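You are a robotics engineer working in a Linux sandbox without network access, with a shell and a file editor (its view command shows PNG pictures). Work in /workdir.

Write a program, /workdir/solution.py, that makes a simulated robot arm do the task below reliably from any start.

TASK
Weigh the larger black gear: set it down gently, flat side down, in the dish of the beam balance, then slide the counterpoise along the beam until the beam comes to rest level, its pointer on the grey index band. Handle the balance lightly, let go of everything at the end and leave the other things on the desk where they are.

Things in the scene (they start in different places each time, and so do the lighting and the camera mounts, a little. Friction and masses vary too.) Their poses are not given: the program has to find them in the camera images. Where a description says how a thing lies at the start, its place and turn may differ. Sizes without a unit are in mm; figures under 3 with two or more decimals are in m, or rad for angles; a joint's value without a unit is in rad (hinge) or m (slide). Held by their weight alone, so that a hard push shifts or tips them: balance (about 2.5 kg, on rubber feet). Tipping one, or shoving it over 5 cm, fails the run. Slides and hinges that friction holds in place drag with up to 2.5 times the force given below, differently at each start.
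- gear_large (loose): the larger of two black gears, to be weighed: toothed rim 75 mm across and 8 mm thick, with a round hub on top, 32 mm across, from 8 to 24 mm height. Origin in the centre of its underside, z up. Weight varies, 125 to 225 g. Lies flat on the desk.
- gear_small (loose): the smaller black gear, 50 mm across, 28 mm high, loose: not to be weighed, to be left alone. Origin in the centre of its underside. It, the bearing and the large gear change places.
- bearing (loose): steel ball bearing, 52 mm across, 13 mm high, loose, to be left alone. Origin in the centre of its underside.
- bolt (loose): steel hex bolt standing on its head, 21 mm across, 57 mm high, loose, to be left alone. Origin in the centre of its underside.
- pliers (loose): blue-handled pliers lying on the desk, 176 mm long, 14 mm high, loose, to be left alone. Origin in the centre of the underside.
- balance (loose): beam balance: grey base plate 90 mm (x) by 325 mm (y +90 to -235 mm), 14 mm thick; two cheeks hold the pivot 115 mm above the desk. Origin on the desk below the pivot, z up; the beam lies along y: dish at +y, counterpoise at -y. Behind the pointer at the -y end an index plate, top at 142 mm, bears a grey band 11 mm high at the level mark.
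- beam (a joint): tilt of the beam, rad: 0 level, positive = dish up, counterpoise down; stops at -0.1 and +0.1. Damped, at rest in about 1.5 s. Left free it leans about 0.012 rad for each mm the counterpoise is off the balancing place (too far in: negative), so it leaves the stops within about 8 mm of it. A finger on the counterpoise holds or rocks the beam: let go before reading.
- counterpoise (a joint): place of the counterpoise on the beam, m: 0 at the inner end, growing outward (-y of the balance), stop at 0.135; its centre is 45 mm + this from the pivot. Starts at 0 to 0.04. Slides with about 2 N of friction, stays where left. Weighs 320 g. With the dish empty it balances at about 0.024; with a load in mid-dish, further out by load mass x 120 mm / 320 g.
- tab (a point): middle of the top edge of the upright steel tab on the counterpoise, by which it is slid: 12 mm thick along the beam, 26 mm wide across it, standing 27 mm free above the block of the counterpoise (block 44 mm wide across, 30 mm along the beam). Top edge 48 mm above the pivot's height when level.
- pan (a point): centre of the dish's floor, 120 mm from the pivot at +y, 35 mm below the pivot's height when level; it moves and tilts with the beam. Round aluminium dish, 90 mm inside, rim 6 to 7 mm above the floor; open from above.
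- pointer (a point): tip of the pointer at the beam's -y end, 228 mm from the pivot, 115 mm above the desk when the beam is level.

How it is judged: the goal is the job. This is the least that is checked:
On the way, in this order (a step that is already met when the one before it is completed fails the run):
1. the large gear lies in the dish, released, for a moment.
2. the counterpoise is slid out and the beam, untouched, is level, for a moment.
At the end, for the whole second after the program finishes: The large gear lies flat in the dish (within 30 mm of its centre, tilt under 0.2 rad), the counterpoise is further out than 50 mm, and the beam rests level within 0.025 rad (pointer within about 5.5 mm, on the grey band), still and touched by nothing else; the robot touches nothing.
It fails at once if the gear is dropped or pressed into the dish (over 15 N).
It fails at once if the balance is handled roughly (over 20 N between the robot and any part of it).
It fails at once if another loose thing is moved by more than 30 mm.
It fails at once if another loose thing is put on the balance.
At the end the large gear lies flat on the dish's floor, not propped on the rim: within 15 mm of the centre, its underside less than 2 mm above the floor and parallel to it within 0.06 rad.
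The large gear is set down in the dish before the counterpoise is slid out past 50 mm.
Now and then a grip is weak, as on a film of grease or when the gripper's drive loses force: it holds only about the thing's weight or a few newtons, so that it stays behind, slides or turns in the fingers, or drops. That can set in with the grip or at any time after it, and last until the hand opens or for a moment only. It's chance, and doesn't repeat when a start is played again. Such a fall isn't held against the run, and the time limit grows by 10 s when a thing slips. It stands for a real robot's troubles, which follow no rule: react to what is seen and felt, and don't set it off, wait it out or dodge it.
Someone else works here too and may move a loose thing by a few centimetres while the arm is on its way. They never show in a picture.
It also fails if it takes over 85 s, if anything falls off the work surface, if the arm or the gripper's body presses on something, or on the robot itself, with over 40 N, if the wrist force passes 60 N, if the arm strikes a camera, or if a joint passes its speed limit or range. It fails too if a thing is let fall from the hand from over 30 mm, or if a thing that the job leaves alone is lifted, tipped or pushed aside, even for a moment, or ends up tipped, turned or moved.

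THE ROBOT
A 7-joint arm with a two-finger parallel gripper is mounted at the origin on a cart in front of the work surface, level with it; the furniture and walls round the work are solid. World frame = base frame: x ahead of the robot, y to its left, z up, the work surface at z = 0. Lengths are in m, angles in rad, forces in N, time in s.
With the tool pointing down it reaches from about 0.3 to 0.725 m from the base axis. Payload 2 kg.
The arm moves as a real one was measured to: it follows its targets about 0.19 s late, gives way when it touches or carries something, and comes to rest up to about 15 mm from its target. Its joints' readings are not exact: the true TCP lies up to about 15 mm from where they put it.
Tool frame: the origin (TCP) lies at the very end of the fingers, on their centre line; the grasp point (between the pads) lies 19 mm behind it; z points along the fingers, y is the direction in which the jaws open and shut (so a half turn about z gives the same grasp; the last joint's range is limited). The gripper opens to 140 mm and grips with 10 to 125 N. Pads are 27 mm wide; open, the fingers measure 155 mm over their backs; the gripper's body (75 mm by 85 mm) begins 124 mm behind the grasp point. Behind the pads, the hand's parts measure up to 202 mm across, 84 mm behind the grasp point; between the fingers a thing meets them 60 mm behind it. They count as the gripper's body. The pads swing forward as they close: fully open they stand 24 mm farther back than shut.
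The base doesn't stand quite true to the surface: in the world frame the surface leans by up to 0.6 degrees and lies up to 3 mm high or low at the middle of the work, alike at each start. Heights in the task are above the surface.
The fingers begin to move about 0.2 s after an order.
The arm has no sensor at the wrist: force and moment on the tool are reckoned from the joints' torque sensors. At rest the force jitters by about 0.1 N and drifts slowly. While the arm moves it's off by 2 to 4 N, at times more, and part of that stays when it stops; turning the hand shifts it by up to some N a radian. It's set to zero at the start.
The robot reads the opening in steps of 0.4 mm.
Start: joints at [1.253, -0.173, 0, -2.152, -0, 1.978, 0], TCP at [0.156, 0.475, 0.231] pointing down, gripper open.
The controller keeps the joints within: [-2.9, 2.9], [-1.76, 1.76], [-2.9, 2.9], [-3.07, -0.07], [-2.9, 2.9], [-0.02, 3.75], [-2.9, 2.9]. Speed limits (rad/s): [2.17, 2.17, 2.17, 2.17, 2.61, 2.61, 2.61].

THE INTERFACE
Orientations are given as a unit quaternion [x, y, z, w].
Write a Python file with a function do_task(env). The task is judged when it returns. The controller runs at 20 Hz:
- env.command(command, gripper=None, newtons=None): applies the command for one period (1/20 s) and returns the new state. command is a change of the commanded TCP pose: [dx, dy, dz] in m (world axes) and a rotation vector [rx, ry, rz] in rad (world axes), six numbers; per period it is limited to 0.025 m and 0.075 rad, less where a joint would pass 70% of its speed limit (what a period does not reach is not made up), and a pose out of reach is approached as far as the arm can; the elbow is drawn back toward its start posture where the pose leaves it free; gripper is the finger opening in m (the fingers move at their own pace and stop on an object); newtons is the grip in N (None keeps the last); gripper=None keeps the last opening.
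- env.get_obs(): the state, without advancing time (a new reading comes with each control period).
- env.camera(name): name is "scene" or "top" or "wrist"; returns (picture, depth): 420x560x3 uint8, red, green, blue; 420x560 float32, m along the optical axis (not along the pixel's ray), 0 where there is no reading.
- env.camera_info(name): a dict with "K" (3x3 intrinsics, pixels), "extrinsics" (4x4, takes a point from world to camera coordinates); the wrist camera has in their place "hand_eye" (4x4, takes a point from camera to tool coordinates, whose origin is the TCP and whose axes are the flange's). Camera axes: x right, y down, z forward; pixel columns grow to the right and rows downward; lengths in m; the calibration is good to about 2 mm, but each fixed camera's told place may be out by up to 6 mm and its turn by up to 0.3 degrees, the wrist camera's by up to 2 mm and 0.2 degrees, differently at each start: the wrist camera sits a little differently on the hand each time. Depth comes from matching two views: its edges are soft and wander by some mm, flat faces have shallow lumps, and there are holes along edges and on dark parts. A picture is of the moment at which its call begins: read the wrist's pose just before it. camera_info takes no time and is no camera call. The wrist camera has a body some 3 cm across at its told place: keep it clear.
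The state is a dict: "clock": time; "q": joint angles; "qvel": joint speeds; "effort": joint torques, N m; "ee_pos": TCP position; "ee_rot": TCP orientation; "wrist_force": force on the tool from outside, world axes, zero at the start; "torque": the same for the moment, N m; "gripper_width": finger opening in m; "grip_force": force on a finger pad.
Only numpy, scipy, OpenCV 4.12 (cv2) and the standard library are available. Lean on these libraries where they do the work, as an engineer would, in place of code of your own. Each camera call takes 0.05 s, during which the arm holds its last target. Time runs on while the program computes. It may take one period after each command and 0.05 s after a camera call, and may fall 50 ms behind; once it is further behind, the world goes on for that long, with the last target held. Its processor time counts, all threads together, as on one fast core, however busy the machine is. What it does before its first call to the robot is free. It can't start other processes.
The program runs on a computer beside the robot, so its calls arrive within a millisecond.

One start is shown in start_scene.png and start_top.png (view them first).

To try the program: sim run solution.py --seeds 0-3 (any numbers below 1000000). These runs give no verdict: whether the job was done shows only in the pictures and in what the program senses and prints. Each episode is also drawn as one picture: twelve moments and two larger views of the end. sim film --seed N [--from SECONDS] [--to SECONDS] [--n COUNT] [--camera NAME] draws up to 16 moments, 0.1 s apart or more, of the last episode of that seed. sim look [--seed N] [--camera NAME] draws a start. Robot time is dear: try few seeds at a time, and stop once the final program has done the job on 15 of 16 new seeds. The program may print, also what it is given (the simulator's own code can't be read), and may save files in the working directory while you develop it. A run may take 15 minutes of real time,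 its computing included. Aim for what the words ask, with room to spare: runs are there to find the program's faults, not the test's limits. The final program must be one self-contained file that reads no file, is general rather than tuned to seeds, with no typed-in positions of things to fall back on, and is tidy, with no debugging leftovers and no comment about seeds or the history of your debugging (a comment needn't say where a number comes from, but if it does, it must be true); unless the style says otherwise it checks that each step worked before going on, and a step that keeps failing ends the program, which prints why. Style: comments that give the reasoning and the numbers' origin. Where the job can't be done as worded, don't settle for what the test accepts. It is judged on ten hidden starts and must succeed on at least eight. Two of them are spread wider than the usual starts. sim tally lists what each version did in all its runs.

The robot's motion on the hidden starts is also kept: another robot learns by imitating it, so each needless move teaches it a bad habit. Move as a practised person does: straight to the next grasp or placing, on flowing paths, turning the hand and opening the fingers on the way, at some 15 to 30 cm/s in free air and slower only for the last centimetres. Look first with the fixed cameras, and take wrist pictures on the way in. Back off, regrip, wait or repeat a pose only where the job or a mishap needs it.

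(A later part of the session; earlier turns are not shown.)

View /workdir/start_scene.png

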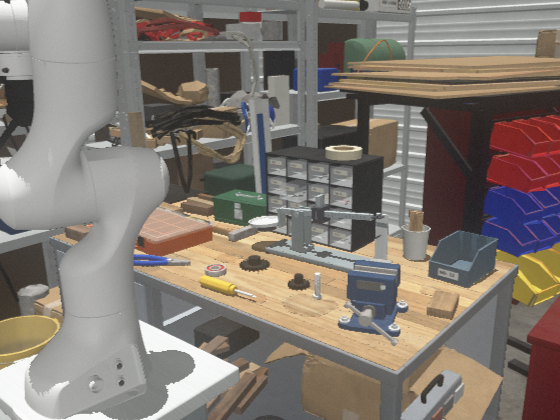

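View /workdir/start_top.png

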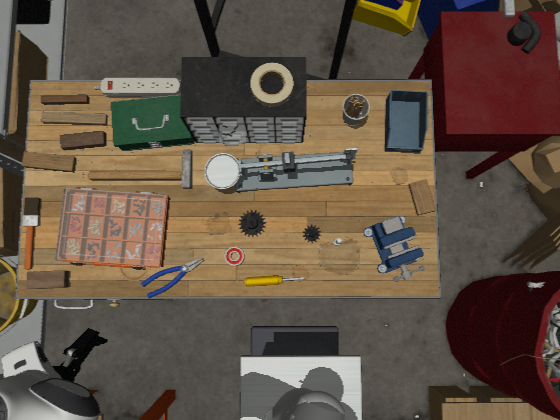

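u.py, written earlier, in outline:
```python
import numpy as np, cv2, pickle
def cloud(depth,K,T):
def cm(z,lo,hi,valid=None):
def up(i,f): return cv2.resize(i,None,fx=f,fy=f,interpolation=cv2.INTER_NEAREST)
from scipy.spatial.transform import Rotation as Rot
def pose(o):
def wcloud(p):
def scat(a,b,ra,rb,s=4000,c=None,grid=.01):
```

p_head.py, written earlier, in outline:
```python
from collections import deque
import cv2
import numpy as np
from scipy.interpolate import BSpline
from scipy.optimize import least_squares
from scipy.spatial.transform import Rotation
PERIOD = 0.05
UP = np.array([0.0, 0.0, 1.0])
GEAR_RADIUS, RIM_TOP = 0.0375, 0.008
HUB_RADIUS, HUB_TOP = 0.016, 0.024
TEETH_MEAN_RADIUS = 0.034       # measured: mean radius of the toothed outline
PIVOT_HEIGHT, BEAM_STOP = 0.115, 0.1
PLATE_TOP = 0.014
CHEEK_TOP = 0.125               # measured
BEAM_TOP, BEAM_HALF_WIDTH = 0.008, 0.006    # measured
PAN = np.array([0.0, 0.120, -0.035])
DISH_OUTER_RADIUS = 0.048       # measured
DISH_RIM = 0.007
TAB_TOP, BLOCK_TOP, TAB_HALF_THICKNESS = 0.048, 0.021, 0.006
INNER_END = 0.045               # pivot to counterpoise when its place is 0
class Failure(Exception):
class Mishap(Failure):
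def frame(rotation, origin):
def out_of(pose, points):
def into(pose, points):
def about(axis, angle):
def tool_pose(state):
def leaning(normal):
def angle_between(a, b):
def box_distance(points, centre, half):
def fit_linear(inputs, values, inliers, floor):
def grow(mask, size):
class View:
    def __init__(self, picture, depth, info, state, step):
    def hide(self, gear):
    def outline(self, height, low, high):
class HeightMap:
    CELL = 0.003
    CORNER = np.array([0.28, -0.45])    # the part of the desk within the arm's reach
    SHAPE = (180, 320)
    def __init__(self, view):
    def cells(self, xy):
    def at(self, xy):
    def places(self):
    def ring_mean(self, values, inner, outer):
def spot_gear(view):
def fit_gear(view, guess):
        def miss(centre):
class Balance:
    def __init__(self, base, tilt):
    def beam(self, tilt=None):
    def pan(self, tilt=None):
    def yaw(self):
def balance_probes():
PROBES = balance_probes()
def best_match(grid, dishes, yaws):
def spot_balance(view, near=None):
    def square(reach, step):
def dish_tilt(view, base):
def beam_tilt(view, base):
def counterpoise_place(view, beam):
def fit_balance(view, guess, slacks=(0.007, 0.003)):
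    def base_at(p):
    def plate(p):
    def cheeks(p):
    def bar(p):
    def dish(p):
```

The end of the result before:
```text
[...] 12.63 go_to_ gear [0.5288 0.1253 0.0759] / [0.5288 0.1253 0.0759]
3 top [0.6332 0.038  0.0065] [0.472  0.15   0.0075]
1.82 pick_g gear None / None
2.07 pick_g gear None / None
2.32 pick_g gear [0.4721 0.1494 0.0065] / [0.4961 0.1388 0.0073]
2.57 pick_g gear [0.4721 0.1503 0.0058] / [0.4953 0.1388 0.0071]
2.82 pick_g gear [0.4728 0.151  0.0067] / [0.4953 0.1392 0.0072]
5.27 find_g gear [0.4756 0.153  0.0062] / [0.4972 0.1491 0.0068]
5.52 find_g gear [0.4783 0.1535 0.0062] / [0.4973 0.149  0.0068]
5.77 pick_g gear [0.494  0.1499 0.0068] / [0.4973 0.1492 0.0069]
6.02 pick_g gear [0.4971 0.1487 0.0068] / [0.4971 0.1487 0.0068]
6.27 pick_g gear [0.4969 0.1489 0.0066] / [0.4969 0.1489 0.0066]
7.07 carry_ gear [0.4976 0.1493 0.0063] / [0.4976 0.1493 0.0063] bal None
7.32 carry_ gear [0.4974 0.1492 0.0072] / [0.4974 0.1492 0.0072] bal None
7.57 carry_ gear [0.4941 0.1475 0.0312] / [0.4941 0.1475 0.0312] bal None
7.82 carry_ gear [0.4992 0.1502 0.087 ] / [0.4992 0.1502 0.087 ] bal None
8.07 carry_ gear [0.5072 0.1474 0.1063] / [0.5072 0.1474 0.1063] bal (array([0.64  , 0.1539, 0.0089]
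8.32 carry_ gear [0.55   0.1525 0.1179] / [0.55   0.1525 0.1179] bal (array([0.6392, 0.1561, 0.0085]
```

```bash
cd /workdir; cat > a13.py <<'E'
from u import *
import p_head as S,sys
log,pics,ev=load(16)
g=[e for e in ev if e[2]=='fit_gear' and abs(e[0]-4.78)<.02][0];H=np.linalg.inv(g[4])@g[3]
for p in pics:
    if 4.7<p['obs']['clock']<5.4:
        v=S.View(p['im'],p['d'],p['info'],p['obs'],(2,2));f=S.fit_gear(v,v.tool@H);print(None if f is None else (np.linalg.inv(v.tool)@f)[:3,2:].T)
for k in range(4,17):
  log,pics,ev=load(k);p=pics[0];B=S.spot_balance(S.View(p['im'],p['d'],p['info'],p['obs'],(1,1)))
  tr=[e[3] for e in ev if e[2]=='fit_balance' and e[1]=='go_to_tab' and e[3]][0];tr=S.out_of(tr['base'],[0,.12,0]);s=''
  for e in ev:
    if e[2]=='fit_gear' and e[1]=='carry_to_dish' and e[3] is not None and e[4][2,3]>.07:
        p=min(pics,key=lambda p:abs(p['obs']['clock']-e[0]));v=S.View(p['im'],p['d'],p['info'],p['obs'],(2,2));v.hide(e[3])
        b=S.spot_balance(v,B);f=b and S.fit_balance(v,b)
        s+=' --' if not f else (' %.0f' if f.pinned else ' (%.0f)')%(np.linalg.norm(S.out_of(f.base,[0,.12,0])-tr)*1e3)
  print(k,'top err %.0f'%(np.linalg.norm(S.out_of(B.base,[0,.12,0])-tr)*1e3),s)
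E
python3 a13.py
```

```text
[[-0.0053  0.0036 -1.    ]
 [ 0.0021  0.0028  0.0122]]
[[ 0.037   0.0459 -0.9983]
 [ 0.001   0.0023  0.0201]]
[[ 0.0401  0.0443 -0.9982]
 [ 0.001   0.0025  0.0203]]
4 top err 15  5 (22) 3 1 1
5 top err 12  (10) (18) 1 1 0
6 top err 9  1 1 2 0
7 top err 11  2 3 2 1 0
8 top err 16  (8) (38) 6 (18) 2 1 1
9 top err 16  -- 6 (5) 4 2 2 0 0
10 top err 8  15 3 4 2 1 1
11 top err 22  4 4 2 1 1
12 top err 13  (22) (23) (70) -- 4 (5) 2 2 1 1
13 top err 12  6 7 5 6 3 2 1 1
14 top err 17  -- 5 3 (3) 2 2 1 1
15 top err 4  (6) (17) 2 2 1 1
16 top err 14  (3) (4) (3) 3 3 0 0
```

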